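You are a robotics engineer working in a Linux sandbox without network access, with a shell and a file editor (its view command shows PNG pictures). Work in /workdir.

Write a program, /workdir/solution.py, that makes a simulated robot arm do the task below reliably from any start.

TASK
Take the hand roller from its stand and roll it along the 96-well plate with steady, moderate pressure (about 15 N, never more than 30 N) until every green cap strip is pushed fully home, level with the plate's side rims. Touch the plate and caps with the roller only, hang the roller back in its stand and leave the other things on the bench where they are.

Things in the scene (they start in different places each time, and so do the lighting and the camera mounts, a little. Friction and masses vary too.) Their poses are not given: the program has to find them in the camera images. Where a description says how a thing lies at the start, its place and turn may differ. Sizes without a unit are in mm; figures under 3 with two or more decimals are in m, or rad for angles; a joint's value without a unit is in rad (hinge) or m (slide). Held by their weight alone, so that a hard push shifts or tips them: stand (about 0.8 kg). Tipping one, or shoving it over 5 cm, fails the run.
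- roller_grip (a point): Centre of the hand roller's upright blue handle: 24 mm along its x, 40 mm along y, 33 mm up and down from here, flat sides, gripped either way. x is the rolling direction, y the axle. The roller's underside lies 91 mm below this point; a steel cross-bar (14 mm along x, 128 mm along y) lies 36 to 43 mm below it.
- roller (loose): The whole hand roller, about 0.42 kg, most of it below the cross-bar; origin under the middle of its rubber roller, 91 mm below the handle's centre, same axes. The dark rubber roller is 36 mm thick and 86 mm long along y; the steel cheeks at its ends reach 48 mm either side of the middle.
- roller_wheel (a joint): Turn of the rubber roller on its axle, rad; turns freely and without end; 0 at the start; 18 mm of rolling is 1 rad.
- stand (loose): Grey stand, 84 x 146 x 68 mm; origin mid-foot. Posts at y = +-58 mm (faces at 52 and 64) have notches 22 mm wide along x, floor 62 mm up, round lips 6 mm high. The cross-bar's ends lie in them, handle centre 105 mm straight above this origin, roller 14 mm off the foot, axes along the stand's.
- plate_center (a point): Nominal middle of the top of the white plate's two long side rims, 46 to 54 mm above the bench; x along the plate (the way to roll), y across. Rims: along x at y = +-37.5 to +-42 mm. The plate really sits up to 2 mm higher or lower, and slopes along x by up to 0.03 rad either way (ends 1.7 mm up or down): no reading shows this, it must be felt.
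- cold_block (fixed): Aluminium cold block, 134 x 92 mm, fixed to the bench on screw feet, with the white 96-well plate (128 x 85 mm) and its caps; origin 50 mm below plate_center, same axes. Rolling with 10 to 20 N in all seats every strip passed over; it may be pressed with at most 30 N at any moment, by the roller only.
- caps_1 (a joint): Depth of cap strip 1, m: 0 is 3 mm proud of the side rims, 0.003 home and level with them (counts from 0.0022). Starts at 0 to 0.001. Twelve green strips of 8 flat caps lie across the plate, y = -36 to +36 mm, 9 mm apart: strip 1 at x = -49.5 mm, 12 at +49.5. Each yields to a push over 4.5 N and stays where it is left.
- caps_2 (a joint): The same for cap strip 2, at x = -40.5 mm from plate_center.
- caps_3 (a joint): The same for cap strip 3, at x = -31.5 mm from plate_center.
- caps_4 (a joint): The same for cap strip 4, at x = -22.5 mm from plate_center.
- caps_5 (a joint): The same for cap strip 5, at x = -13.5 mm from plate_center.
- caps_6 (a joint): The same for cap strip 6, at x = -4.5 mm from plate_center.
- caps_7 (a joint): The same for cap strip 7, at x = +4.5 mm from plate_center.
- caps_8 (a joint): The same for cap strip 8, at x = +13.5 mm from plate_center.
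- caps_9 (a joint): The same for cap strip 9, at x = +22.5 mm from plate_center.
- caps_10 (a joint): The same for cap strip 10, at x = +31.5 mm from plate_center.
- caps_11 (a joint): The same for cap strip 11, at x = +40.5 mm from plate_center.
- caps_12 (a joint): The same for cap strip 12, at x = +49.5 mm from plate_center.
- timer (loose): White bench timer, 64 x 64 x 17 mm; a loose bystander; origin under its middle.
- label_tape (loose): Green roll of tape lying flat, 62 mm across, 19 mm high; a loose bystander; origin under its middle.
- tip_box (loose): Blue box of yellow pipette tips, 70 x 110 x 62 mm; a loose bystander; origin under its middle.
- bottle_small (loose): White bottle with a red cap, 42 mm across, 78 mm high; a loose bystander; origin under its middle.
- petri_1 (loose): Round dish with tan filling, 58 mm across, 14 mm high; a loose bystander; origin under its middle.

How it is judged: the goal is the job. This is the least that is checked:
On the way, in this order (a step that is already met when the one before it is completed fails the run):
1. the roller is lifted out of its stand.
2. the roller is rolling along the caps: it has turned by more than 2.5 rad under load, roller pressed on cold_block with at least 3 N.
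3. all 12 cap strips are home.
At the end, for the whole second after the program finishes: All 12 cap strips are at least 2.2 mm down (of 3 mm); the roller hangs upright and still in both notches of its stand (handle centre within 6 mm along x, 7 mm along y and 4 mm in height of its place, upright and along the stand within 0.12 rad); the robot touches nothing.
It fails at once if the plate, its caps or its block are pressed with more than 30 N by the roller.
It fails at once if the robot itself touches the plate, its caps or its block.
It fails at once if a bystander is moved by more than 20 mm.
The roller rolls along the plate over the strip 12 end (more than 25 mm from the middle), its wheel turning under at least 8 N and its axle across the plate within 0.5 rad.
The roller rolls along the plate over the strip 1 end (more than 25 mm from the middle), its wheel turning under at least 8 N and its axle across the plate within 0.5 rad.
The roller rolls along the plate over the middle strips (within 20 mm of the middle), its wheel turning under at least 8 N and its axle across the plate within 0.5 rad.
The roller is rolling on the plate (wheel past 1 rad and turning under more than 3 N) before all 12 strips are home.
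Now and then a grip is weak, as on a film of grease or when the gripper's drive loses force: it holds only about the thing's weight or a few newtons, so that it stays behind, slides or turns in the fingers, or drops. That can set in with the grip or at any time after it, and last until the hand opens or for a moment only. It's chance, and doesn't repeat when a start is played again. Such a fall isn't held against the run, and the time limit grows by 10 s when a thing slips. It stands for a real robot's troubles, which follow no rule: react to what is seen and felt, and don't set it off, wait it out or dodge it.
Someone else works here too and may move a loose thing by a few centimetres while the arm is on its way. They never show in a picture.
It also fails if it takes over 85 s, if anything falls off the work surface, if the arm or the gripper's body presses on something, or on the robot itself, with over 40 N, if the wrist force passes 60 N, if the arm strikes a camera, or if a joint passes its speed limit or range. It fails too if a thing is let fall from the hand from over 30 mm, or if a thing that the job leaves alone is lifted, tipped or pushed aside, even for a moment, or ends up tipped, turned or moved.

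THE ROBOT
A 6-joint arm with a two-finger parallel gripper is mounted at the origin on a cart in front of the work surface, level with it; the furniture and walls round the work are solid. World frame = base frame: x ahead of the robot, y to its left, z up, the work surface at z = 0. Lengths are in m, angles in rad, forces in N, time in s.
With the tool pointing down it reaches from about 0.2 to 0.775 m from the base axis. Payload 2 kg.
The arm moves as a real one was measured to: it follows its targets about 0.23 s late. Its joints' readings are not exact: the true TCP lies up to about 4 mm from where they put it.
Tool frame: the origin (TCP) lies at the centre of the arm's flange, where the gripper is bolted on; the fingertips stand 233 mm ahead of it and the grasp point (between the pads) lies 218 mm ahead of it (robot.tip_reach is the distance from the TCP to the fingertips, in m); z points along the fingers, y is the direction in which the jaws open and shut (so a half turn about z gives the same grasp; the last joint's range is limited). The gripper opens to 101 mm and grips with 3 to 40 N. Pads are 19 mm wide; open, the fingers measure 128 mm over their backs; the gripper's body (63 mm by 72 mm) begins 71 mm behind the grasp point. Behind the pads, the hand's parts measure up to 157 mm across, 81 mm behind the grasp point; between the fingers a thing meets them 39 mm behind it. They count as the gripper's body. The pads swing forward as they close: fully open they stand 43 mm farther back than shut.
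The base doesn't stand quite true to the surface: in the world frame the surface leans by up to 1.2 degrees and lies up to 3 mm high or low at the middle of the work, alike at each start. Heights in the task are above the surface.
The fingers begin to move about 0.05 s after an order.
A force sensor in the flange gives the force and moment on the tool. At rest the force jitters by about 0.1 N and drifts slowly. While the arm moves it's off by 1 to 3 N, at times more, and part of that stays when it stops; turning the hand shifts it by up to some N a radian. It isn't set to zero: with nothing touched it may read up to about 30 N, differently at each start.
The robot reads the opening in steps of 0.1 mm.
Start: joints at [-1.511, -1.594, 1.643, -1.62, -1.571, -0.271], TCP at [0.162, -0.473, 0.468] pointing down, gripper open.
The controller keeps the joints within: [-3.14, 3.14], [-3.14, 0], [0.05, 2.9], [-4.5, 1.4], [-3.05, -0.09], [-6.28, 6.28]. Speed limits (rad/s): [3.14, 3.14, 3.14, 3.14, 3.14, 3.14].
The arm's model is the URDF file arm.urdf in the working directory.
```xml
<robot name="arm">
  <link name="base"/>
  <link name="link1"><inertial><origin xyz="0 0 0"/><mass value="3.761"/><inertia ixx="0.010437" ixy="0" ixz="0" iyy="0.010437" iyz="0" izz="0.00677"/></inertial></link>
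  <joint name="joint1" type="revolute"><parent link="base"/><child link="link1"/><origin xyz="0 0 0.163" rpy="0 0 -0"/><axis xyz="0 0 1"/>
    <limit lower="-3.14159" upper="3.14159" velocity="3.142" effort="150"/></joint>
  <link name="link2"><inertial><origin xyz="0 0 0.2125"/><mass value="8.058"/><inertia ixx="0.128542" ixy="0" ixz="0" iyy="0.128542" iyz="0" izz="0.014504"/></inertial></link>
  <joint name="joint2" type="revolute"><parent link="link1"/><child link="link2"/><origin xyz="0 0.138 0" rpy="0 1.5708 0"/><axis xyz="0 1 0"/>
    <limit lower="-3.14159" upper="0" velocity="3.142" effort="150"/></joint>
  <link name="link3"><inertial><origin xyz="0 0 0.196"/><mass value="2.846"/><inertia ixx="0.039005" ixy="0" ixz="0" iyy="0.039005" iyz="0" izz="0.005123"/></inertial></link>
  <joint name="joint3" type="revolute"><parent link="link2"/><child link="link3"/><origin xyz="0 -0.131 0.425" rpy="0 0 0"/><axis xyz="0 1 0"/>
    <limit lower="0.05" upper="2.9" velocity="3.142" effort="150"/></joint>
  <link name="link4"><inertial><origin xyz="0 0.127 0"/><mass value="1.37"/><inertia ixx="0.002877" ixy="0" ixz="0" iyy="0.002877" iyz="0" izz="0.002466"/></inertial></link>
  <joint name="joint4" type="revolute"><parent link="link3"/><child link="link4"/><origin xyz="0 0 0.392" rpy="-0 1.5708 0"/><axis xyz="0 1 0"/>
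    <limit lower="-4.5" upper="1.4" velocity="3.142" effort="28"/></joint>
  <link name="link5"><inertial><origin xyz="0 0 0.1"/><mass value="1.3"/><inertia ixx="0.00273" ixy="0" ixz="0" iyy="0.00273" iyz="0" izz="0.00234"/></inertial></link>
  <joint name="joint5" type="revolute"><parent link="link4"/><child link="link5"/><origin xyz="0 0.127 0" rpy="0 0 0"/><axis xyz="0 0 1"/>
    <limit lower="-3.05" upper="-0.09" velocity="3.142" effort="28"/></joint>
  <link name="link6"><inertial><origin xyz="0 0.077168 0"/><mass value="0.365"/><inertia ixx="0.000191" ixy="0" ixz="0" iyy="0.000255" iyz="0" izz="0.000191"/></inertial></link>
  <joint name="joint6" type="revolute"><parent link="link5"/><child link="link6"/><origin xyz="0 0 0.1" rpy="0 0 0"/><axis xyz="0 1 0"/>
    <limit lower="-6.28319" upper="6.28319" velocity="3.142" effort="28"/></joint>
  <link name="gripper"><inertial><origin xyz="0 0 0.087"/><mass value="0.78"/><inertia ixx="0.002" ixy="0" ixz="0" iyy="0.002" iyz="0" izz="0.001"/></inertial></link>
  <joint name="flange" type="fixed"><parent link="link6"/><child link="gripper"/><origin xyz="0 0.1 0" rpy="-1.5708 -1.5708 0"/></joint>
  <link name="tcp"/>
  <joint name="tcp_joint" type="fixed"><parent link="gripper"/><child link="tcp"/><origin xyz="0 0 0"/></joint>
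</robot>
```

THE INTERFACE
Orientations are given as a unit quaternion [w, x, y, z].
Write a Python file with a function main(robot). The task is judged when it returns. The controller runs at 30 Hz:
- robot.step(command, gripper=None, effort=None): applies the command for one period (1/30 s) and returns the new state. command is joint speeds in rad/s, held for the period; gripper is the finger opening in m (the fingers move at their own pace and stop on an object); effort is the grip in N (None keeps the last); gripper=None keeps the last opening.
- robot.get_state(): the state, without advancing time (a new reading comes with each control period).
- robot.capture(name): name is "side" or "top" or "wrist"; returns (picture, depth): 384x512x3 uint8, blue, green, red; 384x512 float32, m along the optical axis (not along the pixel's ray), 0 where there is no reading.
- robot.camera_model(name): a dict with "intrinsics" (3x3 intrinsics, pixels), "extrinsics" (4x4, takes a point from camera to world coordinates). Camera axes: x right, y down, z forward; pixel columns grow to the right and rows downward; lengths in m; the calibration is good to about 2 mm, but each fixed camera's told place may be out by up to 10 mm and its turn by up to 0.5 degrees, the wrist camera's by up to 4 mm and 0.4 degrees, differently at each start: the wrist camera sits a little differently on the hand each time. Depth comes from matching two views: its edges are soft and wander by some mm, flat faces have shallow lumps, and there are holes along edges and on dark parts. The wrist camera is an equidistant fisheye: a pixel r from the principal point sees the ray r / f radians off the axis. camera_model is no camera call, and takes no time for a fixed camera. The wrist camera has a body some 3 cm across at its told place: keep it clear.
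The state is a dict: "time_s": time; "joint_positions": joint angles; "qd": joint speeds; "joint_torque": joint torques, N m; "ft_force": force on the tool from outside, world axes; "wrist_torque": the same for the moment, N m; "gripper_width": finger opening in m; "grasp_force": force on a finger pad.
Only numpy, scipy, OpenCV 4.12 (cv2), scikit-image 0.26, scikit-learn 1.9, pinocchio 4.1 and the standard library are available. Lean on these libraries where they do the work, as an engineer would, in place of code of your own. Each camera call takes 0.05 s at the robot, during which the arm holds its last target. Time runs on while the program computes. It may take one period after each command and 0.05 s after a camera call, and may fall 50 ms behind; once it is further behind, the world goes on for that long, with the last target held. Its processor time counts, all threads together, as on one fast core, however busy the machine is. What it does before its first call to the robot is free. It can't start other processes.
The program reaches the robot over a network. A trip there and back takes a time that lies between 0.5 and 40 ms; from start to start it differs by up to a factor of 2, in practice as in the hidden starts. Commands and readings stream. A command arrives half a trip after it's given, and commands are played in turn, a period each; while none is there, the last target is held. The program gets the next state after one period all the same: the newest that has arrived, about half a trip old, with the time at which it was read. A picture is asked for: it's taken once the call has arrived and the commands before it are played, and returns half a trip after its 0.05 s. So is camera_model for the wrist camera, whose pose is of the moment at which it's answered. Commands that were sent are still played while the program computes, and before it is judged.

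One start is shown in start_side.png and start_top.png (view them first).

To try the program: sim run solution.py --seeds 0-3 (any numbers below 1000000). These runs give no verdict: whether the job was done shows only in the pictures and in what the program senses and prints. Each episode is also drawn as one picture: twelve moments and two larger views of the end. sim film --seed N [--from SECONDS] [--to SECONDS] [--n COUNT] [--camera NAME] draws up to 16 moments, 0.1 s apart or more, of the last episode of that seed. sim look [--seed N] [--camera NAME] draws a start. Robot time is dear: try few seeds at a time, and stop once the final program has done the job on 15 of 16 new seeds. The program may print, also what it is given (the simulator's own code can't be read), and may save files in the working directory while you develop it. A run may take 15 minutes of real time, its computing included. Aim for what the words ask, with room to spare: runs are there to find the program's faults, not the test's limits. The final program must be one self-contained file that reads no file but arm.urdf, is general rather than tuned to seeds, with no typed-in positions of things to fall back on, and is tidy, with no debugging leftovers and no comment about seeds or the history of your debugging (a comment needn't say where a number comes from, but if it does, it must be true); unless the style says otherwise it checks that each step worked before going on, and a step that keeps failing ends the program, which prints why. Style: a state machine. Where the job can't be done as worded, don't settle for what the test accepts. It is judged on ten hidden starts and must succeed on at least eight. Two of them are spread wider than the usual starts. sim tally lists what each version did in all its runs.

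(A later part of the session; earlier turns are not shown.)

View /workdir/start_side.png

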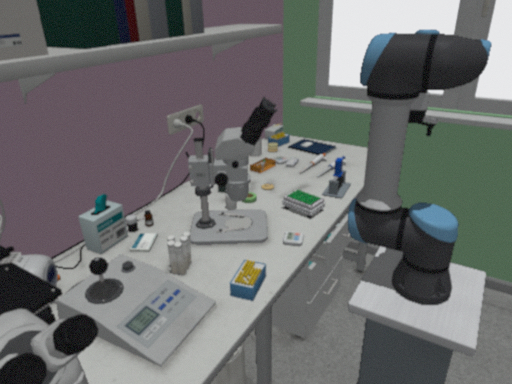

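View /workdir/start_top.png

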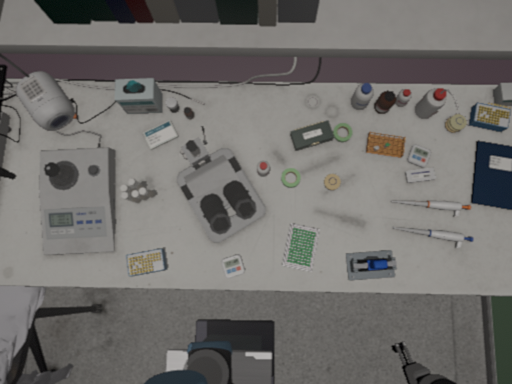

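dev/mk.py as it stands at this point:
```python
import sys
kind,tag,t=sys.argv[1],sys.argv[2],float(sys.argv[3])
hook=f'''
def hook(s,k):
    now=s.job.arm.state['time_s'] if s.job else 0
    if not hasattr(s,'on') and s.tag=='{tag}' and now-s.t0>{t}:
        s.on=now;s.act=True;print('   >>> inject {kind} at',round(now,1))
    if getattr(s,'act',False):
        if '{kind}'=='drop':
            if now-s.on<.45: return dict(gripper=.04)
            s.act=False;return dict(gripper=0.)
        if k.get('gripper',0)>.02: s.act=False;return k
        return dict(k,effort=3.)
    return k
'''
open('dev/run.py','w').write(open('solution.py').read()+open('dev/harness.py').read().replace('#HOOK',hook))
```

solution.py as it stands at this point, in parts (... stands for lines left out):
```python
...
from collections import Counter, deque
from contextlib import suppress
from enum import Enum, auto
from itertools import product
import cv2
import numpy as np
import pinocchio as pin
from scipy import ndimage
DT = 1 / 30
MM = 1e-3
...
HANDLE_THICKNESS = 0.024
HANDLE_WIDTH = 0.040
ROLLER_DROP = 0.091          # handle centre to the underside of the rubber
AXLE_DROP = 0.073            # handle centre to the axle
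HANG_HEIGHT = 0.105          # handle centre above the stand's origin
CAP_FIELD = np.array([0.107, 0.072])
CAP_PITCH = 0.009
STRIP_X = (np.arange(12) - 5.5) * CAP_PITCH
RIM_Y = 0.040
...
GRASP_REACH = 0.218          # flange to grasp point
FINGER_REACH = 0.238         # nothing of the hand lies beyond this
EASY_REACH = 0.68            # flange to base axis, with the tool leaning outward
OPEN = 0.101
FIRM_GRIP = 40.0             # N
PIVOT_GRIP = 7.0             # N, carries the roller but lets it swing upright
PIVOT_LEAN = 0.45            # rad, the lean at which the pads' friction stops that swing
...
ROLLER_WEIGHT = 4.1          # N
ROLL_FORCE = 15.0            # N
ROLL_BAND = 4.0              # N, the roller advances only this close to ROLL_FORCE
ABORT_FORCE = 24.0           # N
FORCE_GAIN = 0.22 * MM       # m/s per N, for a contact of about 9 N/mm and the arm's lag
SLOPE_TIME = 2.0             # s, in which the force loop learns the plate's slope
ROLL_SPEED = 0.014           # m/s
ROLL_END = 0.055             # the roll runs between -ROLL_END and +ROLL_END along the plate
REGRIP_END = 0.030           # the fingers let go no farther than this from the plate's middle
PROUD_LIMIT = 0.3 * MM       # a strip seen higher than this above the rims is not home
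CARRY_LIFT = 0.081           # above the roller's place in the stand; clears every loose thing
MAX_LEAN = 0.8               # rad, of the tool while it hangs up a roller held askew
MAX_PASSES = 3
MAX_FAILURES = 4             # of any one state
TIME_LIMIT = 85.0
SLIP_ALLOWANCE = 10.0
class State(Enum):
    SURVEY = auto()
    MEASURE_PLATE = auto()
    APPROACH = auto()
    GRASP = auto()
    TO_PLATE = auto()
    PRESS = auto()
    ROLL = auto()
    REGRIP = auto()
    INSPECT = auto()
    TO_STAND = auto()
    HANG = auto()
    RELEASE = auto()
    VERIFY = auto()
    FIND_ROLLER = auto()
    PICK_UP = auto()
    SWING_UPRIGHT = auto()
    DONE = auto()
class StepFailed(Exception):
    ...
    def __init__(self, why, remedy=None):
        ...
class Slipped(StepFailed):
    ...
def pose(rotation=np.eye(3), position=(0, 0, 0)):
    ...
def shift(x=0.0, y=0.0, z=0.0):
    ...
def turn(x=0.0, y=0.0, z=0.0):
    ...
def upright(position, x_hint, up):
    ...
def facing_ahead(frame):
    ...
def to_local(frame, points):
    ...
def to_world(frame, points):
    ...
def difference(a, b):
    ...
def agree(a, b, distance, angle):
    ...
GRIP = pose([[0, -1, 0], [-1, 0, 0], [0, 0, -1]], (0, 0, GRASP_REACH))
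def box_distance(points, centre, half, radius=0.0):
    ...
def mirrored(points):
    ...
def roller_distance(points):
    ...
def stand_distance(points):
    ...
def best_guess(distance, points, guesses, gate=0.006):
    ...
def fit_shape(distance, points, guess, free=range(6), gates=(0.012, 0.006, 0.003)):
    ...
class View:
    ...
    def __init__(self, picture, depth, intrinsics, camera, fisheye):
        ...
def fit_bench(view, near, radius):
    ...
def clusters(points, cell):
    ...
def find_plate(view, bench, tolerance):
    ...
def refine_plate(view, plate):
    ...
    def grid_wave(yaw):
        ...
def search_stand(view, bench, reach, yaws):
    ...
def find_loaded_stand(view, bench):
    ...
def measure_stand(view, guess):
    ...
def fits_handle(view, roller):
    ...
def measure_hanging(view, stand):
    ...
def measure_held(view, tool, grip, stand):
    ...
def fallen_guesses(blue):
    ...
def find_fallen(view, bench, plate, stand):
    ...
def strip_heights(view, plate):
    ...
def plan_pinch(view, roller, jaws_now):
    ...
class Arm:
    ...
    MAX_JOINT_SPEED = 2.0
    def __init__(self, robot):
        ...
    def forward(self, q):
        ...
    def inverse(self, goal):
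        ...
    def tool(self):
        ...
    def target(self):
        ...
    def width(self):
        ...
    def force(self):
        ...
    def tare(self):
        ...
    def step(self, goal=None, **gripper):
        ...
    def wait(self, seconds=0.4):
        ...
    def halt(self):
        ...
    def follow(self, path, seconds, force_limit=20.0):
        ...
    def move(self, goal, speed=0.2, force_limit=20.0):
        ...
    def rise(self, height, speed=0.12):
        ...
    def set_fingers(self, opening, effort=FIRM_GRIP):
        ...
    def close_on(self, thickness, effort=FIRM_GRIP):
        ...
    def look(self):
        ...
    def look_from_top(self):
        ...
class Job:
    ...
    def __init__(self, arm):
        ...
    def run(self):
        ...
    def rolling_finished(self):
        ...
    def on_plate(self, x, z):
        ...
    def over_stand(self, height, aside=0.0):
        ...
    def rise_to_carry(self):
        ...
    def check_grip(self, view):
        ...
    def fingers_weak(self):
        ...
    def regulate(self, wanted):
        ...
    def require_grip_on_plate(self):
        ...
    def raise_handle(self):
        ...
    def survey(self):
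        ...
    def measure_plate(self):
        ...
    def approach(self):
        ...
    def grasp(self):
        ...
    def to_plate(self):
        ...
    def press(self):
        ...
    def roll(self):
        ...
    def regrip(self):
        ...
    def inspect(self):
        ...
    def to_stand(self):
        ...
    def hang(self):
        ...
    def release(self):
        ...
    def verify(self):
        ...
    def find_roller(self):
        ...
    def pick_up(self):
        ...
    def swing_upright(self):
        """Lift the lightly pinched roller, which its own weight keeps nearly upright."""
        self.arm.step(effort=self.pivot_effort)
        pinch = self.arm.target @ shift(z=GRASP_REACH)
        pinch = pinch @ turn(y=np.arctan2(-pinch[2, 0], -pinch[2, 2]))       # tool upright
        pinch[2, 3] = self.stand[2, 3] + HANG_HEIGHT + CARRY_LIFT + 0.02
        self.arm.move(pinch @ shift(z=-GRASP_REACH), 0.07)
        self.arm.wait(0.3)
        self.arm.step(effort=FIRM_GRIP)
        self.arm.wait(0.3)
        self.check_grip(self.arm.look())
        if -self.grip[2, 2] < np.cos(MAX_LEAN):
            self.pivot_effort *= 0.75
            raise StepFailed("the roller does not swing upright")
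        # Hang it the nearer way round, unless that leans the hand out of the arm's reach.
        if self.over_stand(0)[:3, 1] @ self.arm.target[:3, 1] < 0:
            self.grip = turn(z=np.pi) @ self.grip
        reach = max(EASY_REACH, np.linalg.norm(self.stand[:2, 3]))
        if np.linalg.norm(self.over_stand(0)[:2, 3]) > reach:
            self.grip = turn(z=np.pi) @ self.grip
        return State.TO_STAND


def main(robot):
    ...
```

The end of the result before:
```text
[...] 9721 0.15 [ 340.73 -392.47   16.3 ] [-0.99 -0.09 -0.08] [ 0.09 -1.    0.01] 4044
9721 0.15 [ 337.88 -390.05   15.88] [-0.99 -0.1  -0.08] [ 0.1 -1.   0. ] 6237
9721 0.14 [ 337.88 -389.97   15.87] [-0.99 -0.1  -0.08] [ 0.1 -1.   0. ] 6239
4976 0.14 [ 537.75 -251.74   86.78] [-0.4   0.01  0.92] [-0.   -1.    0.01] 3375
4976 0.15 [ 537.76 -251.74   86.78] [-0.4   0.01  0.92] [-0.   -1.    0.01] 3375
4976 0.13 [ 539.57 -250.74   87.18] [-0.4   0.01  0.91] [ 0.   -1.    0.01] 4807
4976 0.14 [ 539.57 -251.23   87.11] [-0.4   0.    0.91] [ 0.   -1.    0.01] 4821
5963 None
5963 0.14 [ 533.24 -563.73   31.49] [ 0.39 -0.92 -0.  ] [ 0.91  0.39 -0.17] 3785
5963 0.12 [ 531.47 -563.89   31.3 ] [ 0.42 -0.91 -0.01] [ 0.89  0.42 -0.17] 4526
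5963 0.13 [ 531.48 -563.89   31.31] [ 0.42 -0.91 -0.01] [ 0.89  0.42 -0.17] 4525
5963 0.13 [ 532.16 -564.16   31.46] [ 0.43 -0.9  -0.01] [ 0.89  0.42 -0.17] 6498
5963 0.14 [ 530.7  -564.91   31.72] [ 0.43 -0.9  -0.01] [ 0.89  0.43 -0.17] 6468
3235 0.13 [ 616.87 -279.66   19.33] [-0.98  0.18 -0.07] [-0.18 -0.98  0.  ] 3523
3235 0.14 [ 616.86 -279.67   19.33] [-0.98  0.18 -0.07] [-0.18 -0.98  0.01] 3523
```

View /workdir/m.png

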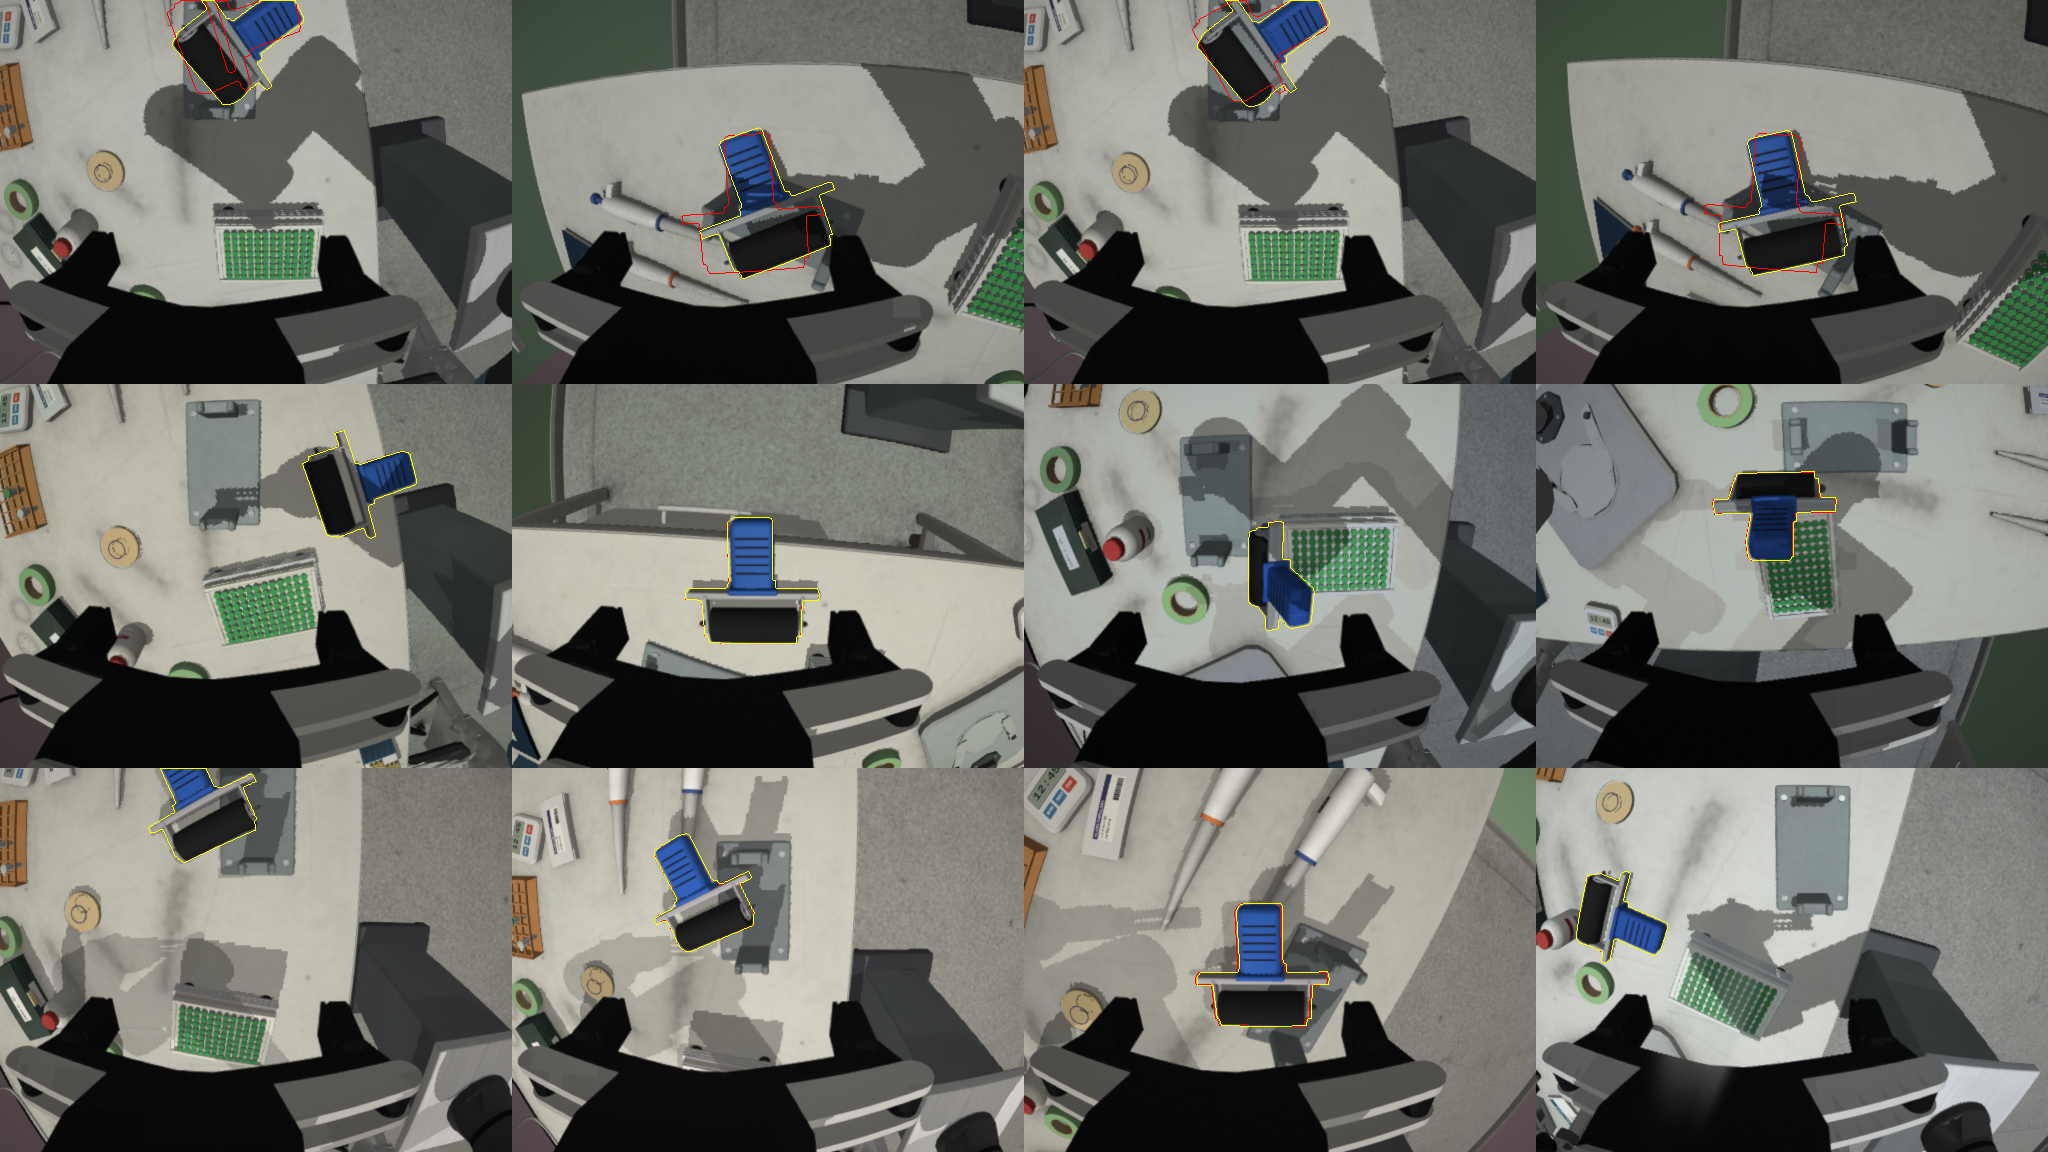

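```bash
cd /workdir; python - <<'E'
s=open('solution.py').read()
a=s.index("        pinch = self.arm.target @ shift(z=GRASP_REACH)\n");b=s.index("        self.arm.move(pinch @ shift(z=-GRASP_REACH), 0.07)")
s=s[:a]+'''        pinch = self.arm.target @ shift(z=GRASP_REACH)
        height = self.stand[2, 3] + HANG_HEIGHT + CARRY_LIFT + 0.02
        pinch = upright((*pinch[:2, 3], height), pinch[:3, 0], (0, 0, -1))
'''+s[b:]
open('solution.py','w').write(s)
E
awk 'length>100' solution.py
F='grep -v -E "printed|drawn|SURVEY|MEASURE|^1 run"'; python dev/mk.py drop to_plate 0.95; sim run dev/run.py --seeds 18| eval $F; sim run solution.py --seeds 100-107 > f1.txt; grep -E "^seed.*(ran|stopped)|peaks|failed|pressed|strips|roller off|Done|Giving|Error" f1.txt
```

```text
seed 18: ran (67.95 s, 2.13 s of it while the program computed)
  peaks (forces smoothed over 0.04 s; joint_speed as a share of its limit): {'wrist_N': 13.99, 'joint_speed': 0.44}
    key 9792
      2.2 s  APPROACH
      5.1 s  GRASP
      7.1 s  TO_PLATE
       >>> inject drop at 8.0
             TO_PLATE failed: the roller left the fingers
      8.8 s  FIND_ROLLER
     11.3 s  PICK_UP
     19.5 s  SWING_UPRIGHT
               [grip moved [14.3  0.2 11.6] [ 0.    -0.862 -0.   ] 48.3 ]
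     22.6 s  TO_STAND
     28.0 s  HANG
     32.7 s  RELEASE
     34.0 s  APPROACH
     38.2 s  GRASP
     40.1 s  TO_PLATE
     42.4 s  PRESS
               [grip moved [ 0.3  0.  -2. ] [ 0.002 -0.    -0.   ] 39.2 ]
     47.3 s  ROLL
             pressed with 12.9 to 17.3 N, mean 14.8 N
     55.8 s  INSPECT
             strips above the rims, mm: [-0.4 -0.4 -0.6 -0.5 -0.6 -0.5 -0.4 -0.6 -0.5 -0.6 -0.5 -0.7]
     57.4 s  TO_STAND
     59.5 s  HANG
     64.2 s  RELEASE
     65.6 s  VERIFY
             roller off its place by, mm: [ 0.7  0.8 -0.3]
    Done: all strips are home and the roller hangs in its stand.
seed 100: ran (34.23 s, 1.18 s of it while the program computed)
  peaks (forces smoothed over 0.04 s; joint_speed as a share of its limit): {'wrist_N': 13.5, 'joint_speed': 0.39}
             pressed with 13.0 to 16.7 N, mean 14.8 N
             strips above the rims, mm: [-0.2 -0.3 -0.4 -0.3 -0.4 -0.4 -0.4 -0.3 -0.4 -0.6 -0.6 -0.5]
             roller off its place by, mm: [0.6 0.4 0.1]
    Done: all strips are home and the roller hangs in its stand.
seed 101: ran (40.5 s, 1.5 s of it while the program computed)
  peaks (forces smoothed over 0.04 s; joint_speed as a share of its limit): {'wrist_N': 12.62, 'joint_speed': 0.31}
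             GRASP failed: the roller slid in the fingers
             pressed with 11.8 to 16.3 N, mean 14.5 N
             strips above the rims, mm: [-0.5 -0.4 -0.4 -0.4 -0.4 -0.3 -0.3 -0.3 -0.2 -0.2 -0.2 -0.1]
             roller off its place by, mm: [ 0.4  0.6 -0.1]
    Done: all strips are home and the roller hangs in its stand.
seed 102: ran (40.68 s, 1.39 s of it while the program computed)
  peaks (forces smoothed over 0.04 s; joint_speed as a share of its limit): {'wrist_N': 13.87, 'joint_speed': 0.37}
             GRASP failed: the roller slid in the fingers
             pressed with 13.6 to 17.1 N, mean 14.9 N
             strips above the rims, mm: [ 0.   0.  -0.1 -0.2 -0.3 -0.1 -0.3 -0.5 -0.5 -0.5 -0.7 -0.5]
             roller off its place by, mm: [0.7 0.5 0.1]
    Done: all strips are home and the roller hangs in its stand.
seed 103: ran (34.68 s, 1.13 s of it while the program computed)
  peaks (forces smoothed over 0.04 s; joint_speed as a share of its limit): {'wrist_N': 13.33, 'joint_speed': 0.28}
             pressed with 14.0 to 16.9 N, mean 15.2 N
             strips above the rims, mm: [-0.5 -0.4 -0.6 -0.3 -0.4 -0.4 -0.4 -0.4 -0.4 -0.5 -0.3 -0.4]
             roller off its place by, mm: [ 0.7  0.5 -0.3]
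    Done: all strips are home and the roller hangs in its stand.
seed 104: ran (34.21 s, 1.06 s of it while the program computed)
  peaks (forces smoothed over 0.04 s; joint_speed as a share of its limit): {'wrist_N': 12.48, 'joint_speed': 0.38}
             pressed with 12.8 to 16.5 N, mean 14.7 N
             strips above the rims, mm: [-0.3 -0.1 -0.1 -0.1 -0.2 -0.2 -0.3 -0.2 -0.2 -0.2 -0.2 -0.4]
             roller off its place by, mm: [ 1.   0.5 -0.5]
    Done: all strips are home and the roller hangs in its stand.
seed 105: ran (36.18 s, 1.0 s of it while the program computed)
  peaks (forces smoothed over 0.04 s; joint_speed as a share of its limit): {'wrist_N': 12.83, 'joint_speed': 0.32}
             pressed with 13.9 to 16.7 N, mean 15.1 N
             strips above the rims, mm: [-0.5 -0.3 -0.4 -0.2 -0.4 -0.5 -0.4 -0.7 -0.5 -0.5 -0.5 -0.5]
             roller off its place by, mm: [ 1.   0.8 -0.3]
    Done: all strips are home and the roller hangs in its stand.
seed 106: ran (35.32 s, 0.91 s of it while the program computed)
  peaks (forces smoothed over 0.04 s; joint_speed as a share of its limit): {'wrist_N': 13.59, 'joint_speed': 0.32}
             pressed with 13.8 to 17.2 N, mean 15.1 N
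             strips above the rims, mm: [-0.3 -0.5 -0.5 -0.5 -0.5 -0.4 -0.6 -0.5 -0.5 -0.5 -0.4 -0.4]
             roller off its place by, mm: [ 0.6  1.  -0.3]
    Done: all strips are home and the roller hangs in its stand.
seed 107: ran (35.57 s, 0.78 s of it while the program computed)
  peaks (forces smoothed over 0.04 s; joint_speed as a share of its limit): {'wrist_N': 13.5, 'joint_speed': 0.3}
             pressed with 13.9 to 16.8 N, mean 15.2 N
             strips above the rims, mm: [-0.5 -0.4 -0.5 -0.3 -0.2 -0.2 -0.4 -0.4 -0.4 -0.2 -0.2 -0.2]
             roller off its place by, mm: [ 0.8  0.7 -0.1]
    Done: all strips are home and the roller hangs in its stand.
```

```bash
cd /workdir; sim run solution.py --seeds 108-115 > f2.txt; grep -E "^seed.*(ran|stopped)|peaks|failed|pressed|strips|roller off|Done|Giving|Error|drawn" f2.txt; cp $(ls -t pics/film_*_102.png | head -1) m.png; sim tally | tail -8
```

View /workdir/m.png

```text
seed 108: ran (34.58 s, 0.96 s of it while the program computed)
  peaks (forces smoothed over 0.04 s; joint_speed as a share of its limit): {'wrist_N': 13.95, 'joint_speed': 0.34}
             pressed with 13.8 to 17.4 N, mean 15.2 N
             strips above the rims, mm: [-0.3 -0.5 -0.4 -0.5 -0.4 -0.4 -0.4 -0.4 -0.5 -0.5 -0.5 -0.5]
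             roller off its place by, mm: [ 0.6  0.3 -0.1]
    Done: all strips are home and the roller hangs in its stand.
seed 109: ran (34.85 s, 1.14 s of it while the program computed)
  peaks (forces smoothed over 0.04 s; joint_speed as a share of its limit): {'wrist_N': 13.75, 'joint_speed': 0.36}
             pressed with 13.7 to 17.1 N, mean 15.2 N
             strips above the rims, mm: [-0.4 -0.3 -0.5 -0.3 -0.5 -0.5 -0.6 -0.7 -0.6 -0.5 -0.6 -0.7]
             roller off its place by, mm: [ 0.8  0.4 -0.5]
    Done: all strips are home and the roller hangs in its stand.
seed 110: ran (34.18 s, 1.09 s of it while the program computed)
  peaks (forces smoothed over 0.04 s; joint_speed as a share of its limit): {'wrist_N': 12.73, 'joint_speed': 0.32}
             pressed with 12.4 to 16.3 N, mean 14.5 N
             strips above the rims, mm: [-0.3 -0.1 -0.3 -0.5 -0.3 -0.3 -0.4 -0.4 -0.5 -0.4 -0.2 -0.4]
             roller off its place by, mm: [ 0.3  1.  -0.5]
    Done: all strips are home and the roller hangs in its stand.
seed 111: ran (34.68 s, 0.86 s of it while the program computed)
  peaks (forces smoothed over 0.04 s; joint_speed as a share of its limit): {'wrist_N': 13.52, 'joint_speed': 0.31}
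             pressed with 13.8 to 16.9 N, mean 15.2 N
             strips above the rims, mm: [ 0.  -0.  -0.1 -0.1 -0.  -0.2 -0.1 -0.1 -0.1 -0.1 -0.3 -0.3]
             roller off its place by, mm: [ 0.7  0.8 -0.3]
    Done: all strips are home and the roller hangs in its stand.
seed 112: ran (34.28 s, 0.83 s of it while the program computed)
  peaks (forces smoothed over 0.04 s; joint_speed as a share of its limit): {'wrist_N': 12.98, 'joint_speed': 0.41}
             pressed with 13.3 to 17.1 N, mean 14.8 N
             strips above the rims, mm: [-0.1 -0.4 -0.3 -0.2 -0.3 -0.4 -0.6 -0.4 -0.5 -0.6 -0.7 -0.7]
             roller off its place by, mm: [ 0.1  0.4 -0.4]
    Done: all strips are home and the roller hangs in its stand.
seed 113: ran (40.15 s, 1.36 s of it while the program computed)
  peaks (forces smoothed over 0.04 s; joint_speed as a share of its limit): {'wrist_N': 12.63, 'joint_speed': 0.32}
             GRASP failed: the roller slid in the fingers
             pressed with 12.0 to 16.2 N, mean 14.5 N
             strips above the rims, mm: [-0.5 -0.5 -0.6 -0.4 -0.4 -0.6 -0.5 -0.7 -0.6 -0.7 -0.5 -0.5]
             roller off its place by, mm: [ 0.8  0.9 -0.5]
    Done: all strips are home and the roller hangs in its stand.
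seed 114: ran (35.44 s, 0.9 s of it while the program computed)
  peaks (forces smoothed over 0.04 s; joint_speed as a share of its limit): {'wrist_N': 12.95, 'joint_speed': 0.3}
             pressed with 12.7 to 16.4 N, mean 14.7 N
             strips above the rims, mm: [-0.4 -0.4 -0.5 -0.3 -0.4 -0.3 -0.5 -0.6 -0.6 -0.6 -0.6 -0.7]
             roller off its place by, mm: [ 0.2  0.9 -0.1]
    Done: all strips are home and the roller hangs in its stand.
seed 115: ran (39.97 s, 1.1 s of it while the program computed)
  peaks (forces smoothed over 0.04 s; joint_speed as a share of its limit): {'wrist_N': 13.71, 'joint_speed': 0.28}
             GRASP failed: the roller slid in the fingers
             pressed with 13.8 to 17.0 N, mean 15.2 N
             strips above the rims, mm: [-0.3 -0.4 -0.3 -0.4 -0.3 -0.5 -0.5 -0.5 -0.4 -0.4 -0.5 -0.5]
             roller off its place by, mm: [0.3 0.7 0.3]
    Done: all strips are home and the roller hangs in its stand.
seed 108 drawn, picture: /workdir/pics/film_52_108.png
seed 109 drawn, picture: /workdir/pics/film_52_109.png
seed 110 drawn, picture: /workdir/pics/film_52_110.png
seed 111 drawn, picture: /workdir/pics/film_52_111.png
seed 112 drawn, picture: /workdir/pics/film_52_112.png
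seed 113 drawn, picture: /workdir/pics/film_52_113.png
seed 114 drawn, picture: /workdir/pics/film_52_114.png
seed 115 drawn, picture: /workdir/pics/film_52_115.png
version 20, dev/run.py: 1 runs, on seeds 17; peak wrist force 14 N, highest fall 28 mm, largest shift of a thing to be left alone 0 mm
version 21, dev/run.py: 2 runs, on seeds 18,20; peak wrist force 14 N, highest fall 16 mm, largest shift of a thing to be left alone 0 mm
version 22, dev/run.py: 1 runs, on seeds 21; peak wrist force 13 N, highest fall 60 mm, largest shift of a thing to be left alone 0 mm
version 23, dev/run.py: 1 runs, on seeds 22; peak wrist force 13 N, highest fall 20 mm, largest shift of a thing to be left alone 0 mm
version 24, dev/run.py: 1 runs, on seeds 18; peak wrist force 14 N, highest fall 26 mm, largest shift of a thing to be left alone 0 mm
version 25, dev/run.py: 2 runs, on seeds 18,23; peak wrist force 14 N, highest fall 28 mm, largest shift of a thing to be left alone 0 mm
version 26, dev/run.py: 1 runs, on seeds 18; peak wrist force 14 N, highest fall 16 mm, largest shift of a thing to be left alone 0 mm
version 27, solution.py as it stands: 16 runs, on seeds 100-115; peak wrist force 14 N, highest fall 0 mm, largest shift of a thing to be left alone 0 mm
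```

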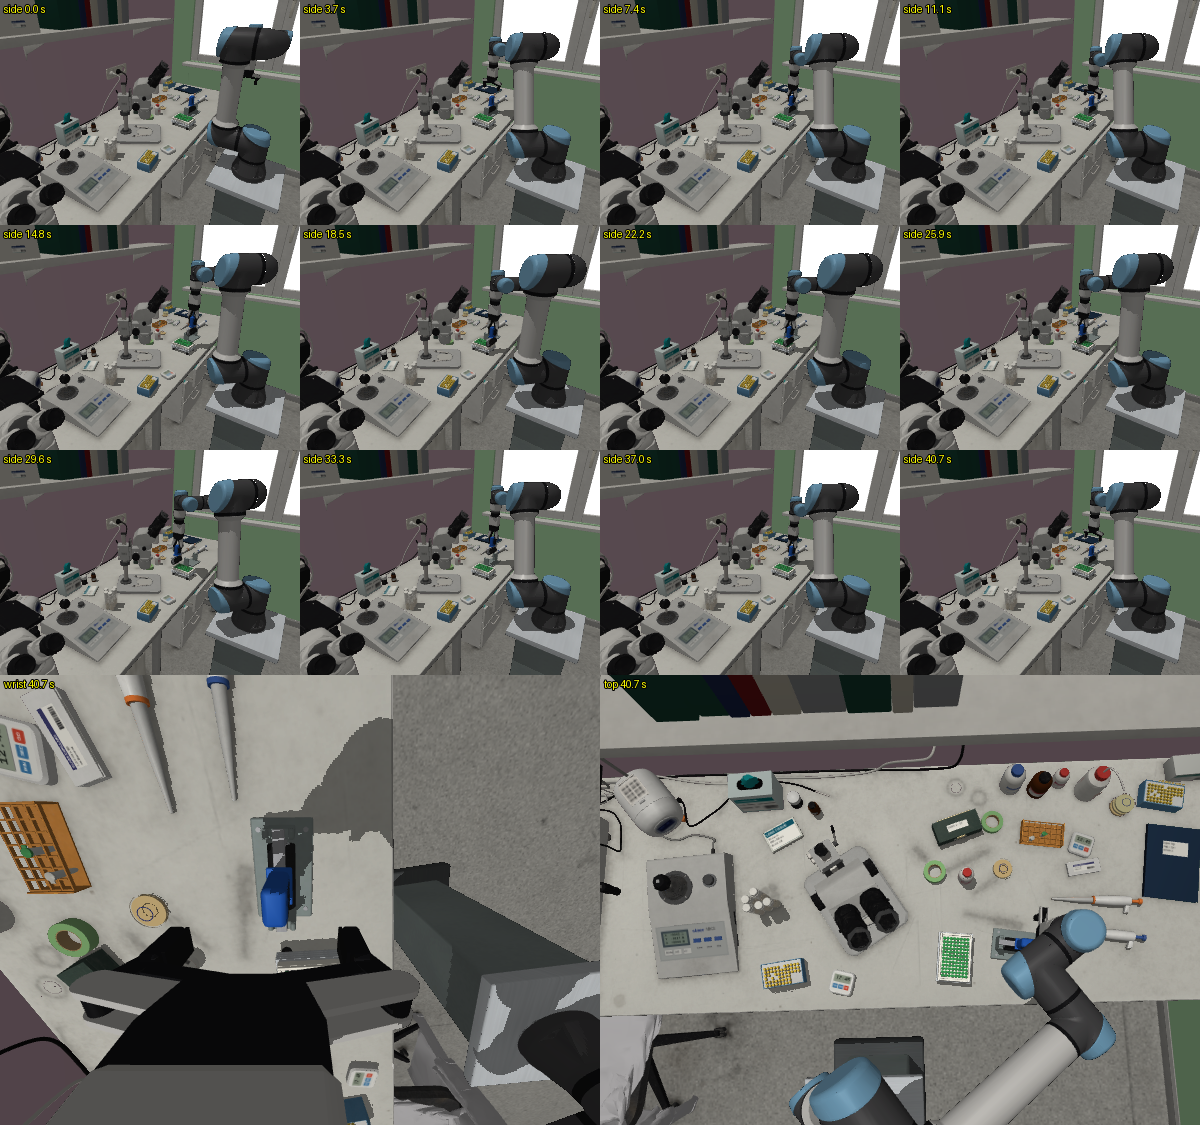

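```bash
cd /workdir; sim tally | cut -c1-220; grep -n -i -E "seed|todo|debug|open\(" solution.py
```

```text
versions 1-15: 23 runs
version 16, dev/run.py: 1 runs, on seeds 15; peak wrist force 14 N, highest fall 33 mm, largest shift of a thing to be left alone 0 mm
version 17, dev/run.py: 1 runs, on seeds 17; peak wrist force 5 N, highest fall 28 mm, largest shift of a thing to be left alone 0 mm
version 18, dev/run.py: 1 runs, on seeds 18; peak wrist force 52 N, highest fall 16 mm, largest shift of a thing to be left alone 0 mm
version 19, dev/run.py: 1 runs, on seeds 19; peak wrist force 13 N, highest fall 52 mm, largest shift of a thing to be left alone 11 mm
version 20, dev/run.py: 1 runs, on seeds 17; peak wrist force 14 N, highest fall 28 mm, largest shift of a thing to be left alone 0 mm
version 21, dev/run.py: 2 runs, on seeds 18,20; peak wrist force 14 N, highest fall 16 mm, largest shift of a thing to be left alone 0 mm
version 22, dev/run.py: 1 runs, on seeds 21; peak wrist force 13 N, highest fall 60 mm, largest shift of a thing to be left alone 0 mm
version 23, dev/run.py: 1 runs, on seeds 22; peak wrist force 13 N, highest fall 20 mm, largest shift of a thing to be left alone 0 mm
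version 24, dev/run.py: 1 runs, on seeds 18; peak wrist force 14 N, highest fall 26 mm, largest shift of a thing to be left alone 0 mm
version 25, dev/run.py: 2 runs, on seeds 18,23; peak wrist force 14 N, highest fall 28 mm, largest shift of a thing to be left alone 0 mm
version 26, dev/run.py: 1 runs, on seeds 18; peak wrist force 14 N, highest fall 16 mm, largest shift of a thing to be left alone 0 mm
version 27, solution.py as it stands: 16 runs, on seeds 100-115; peak wrist force 14 N, highest fall 0 mm, largest shift of a thing to be left alone 0 mm
```

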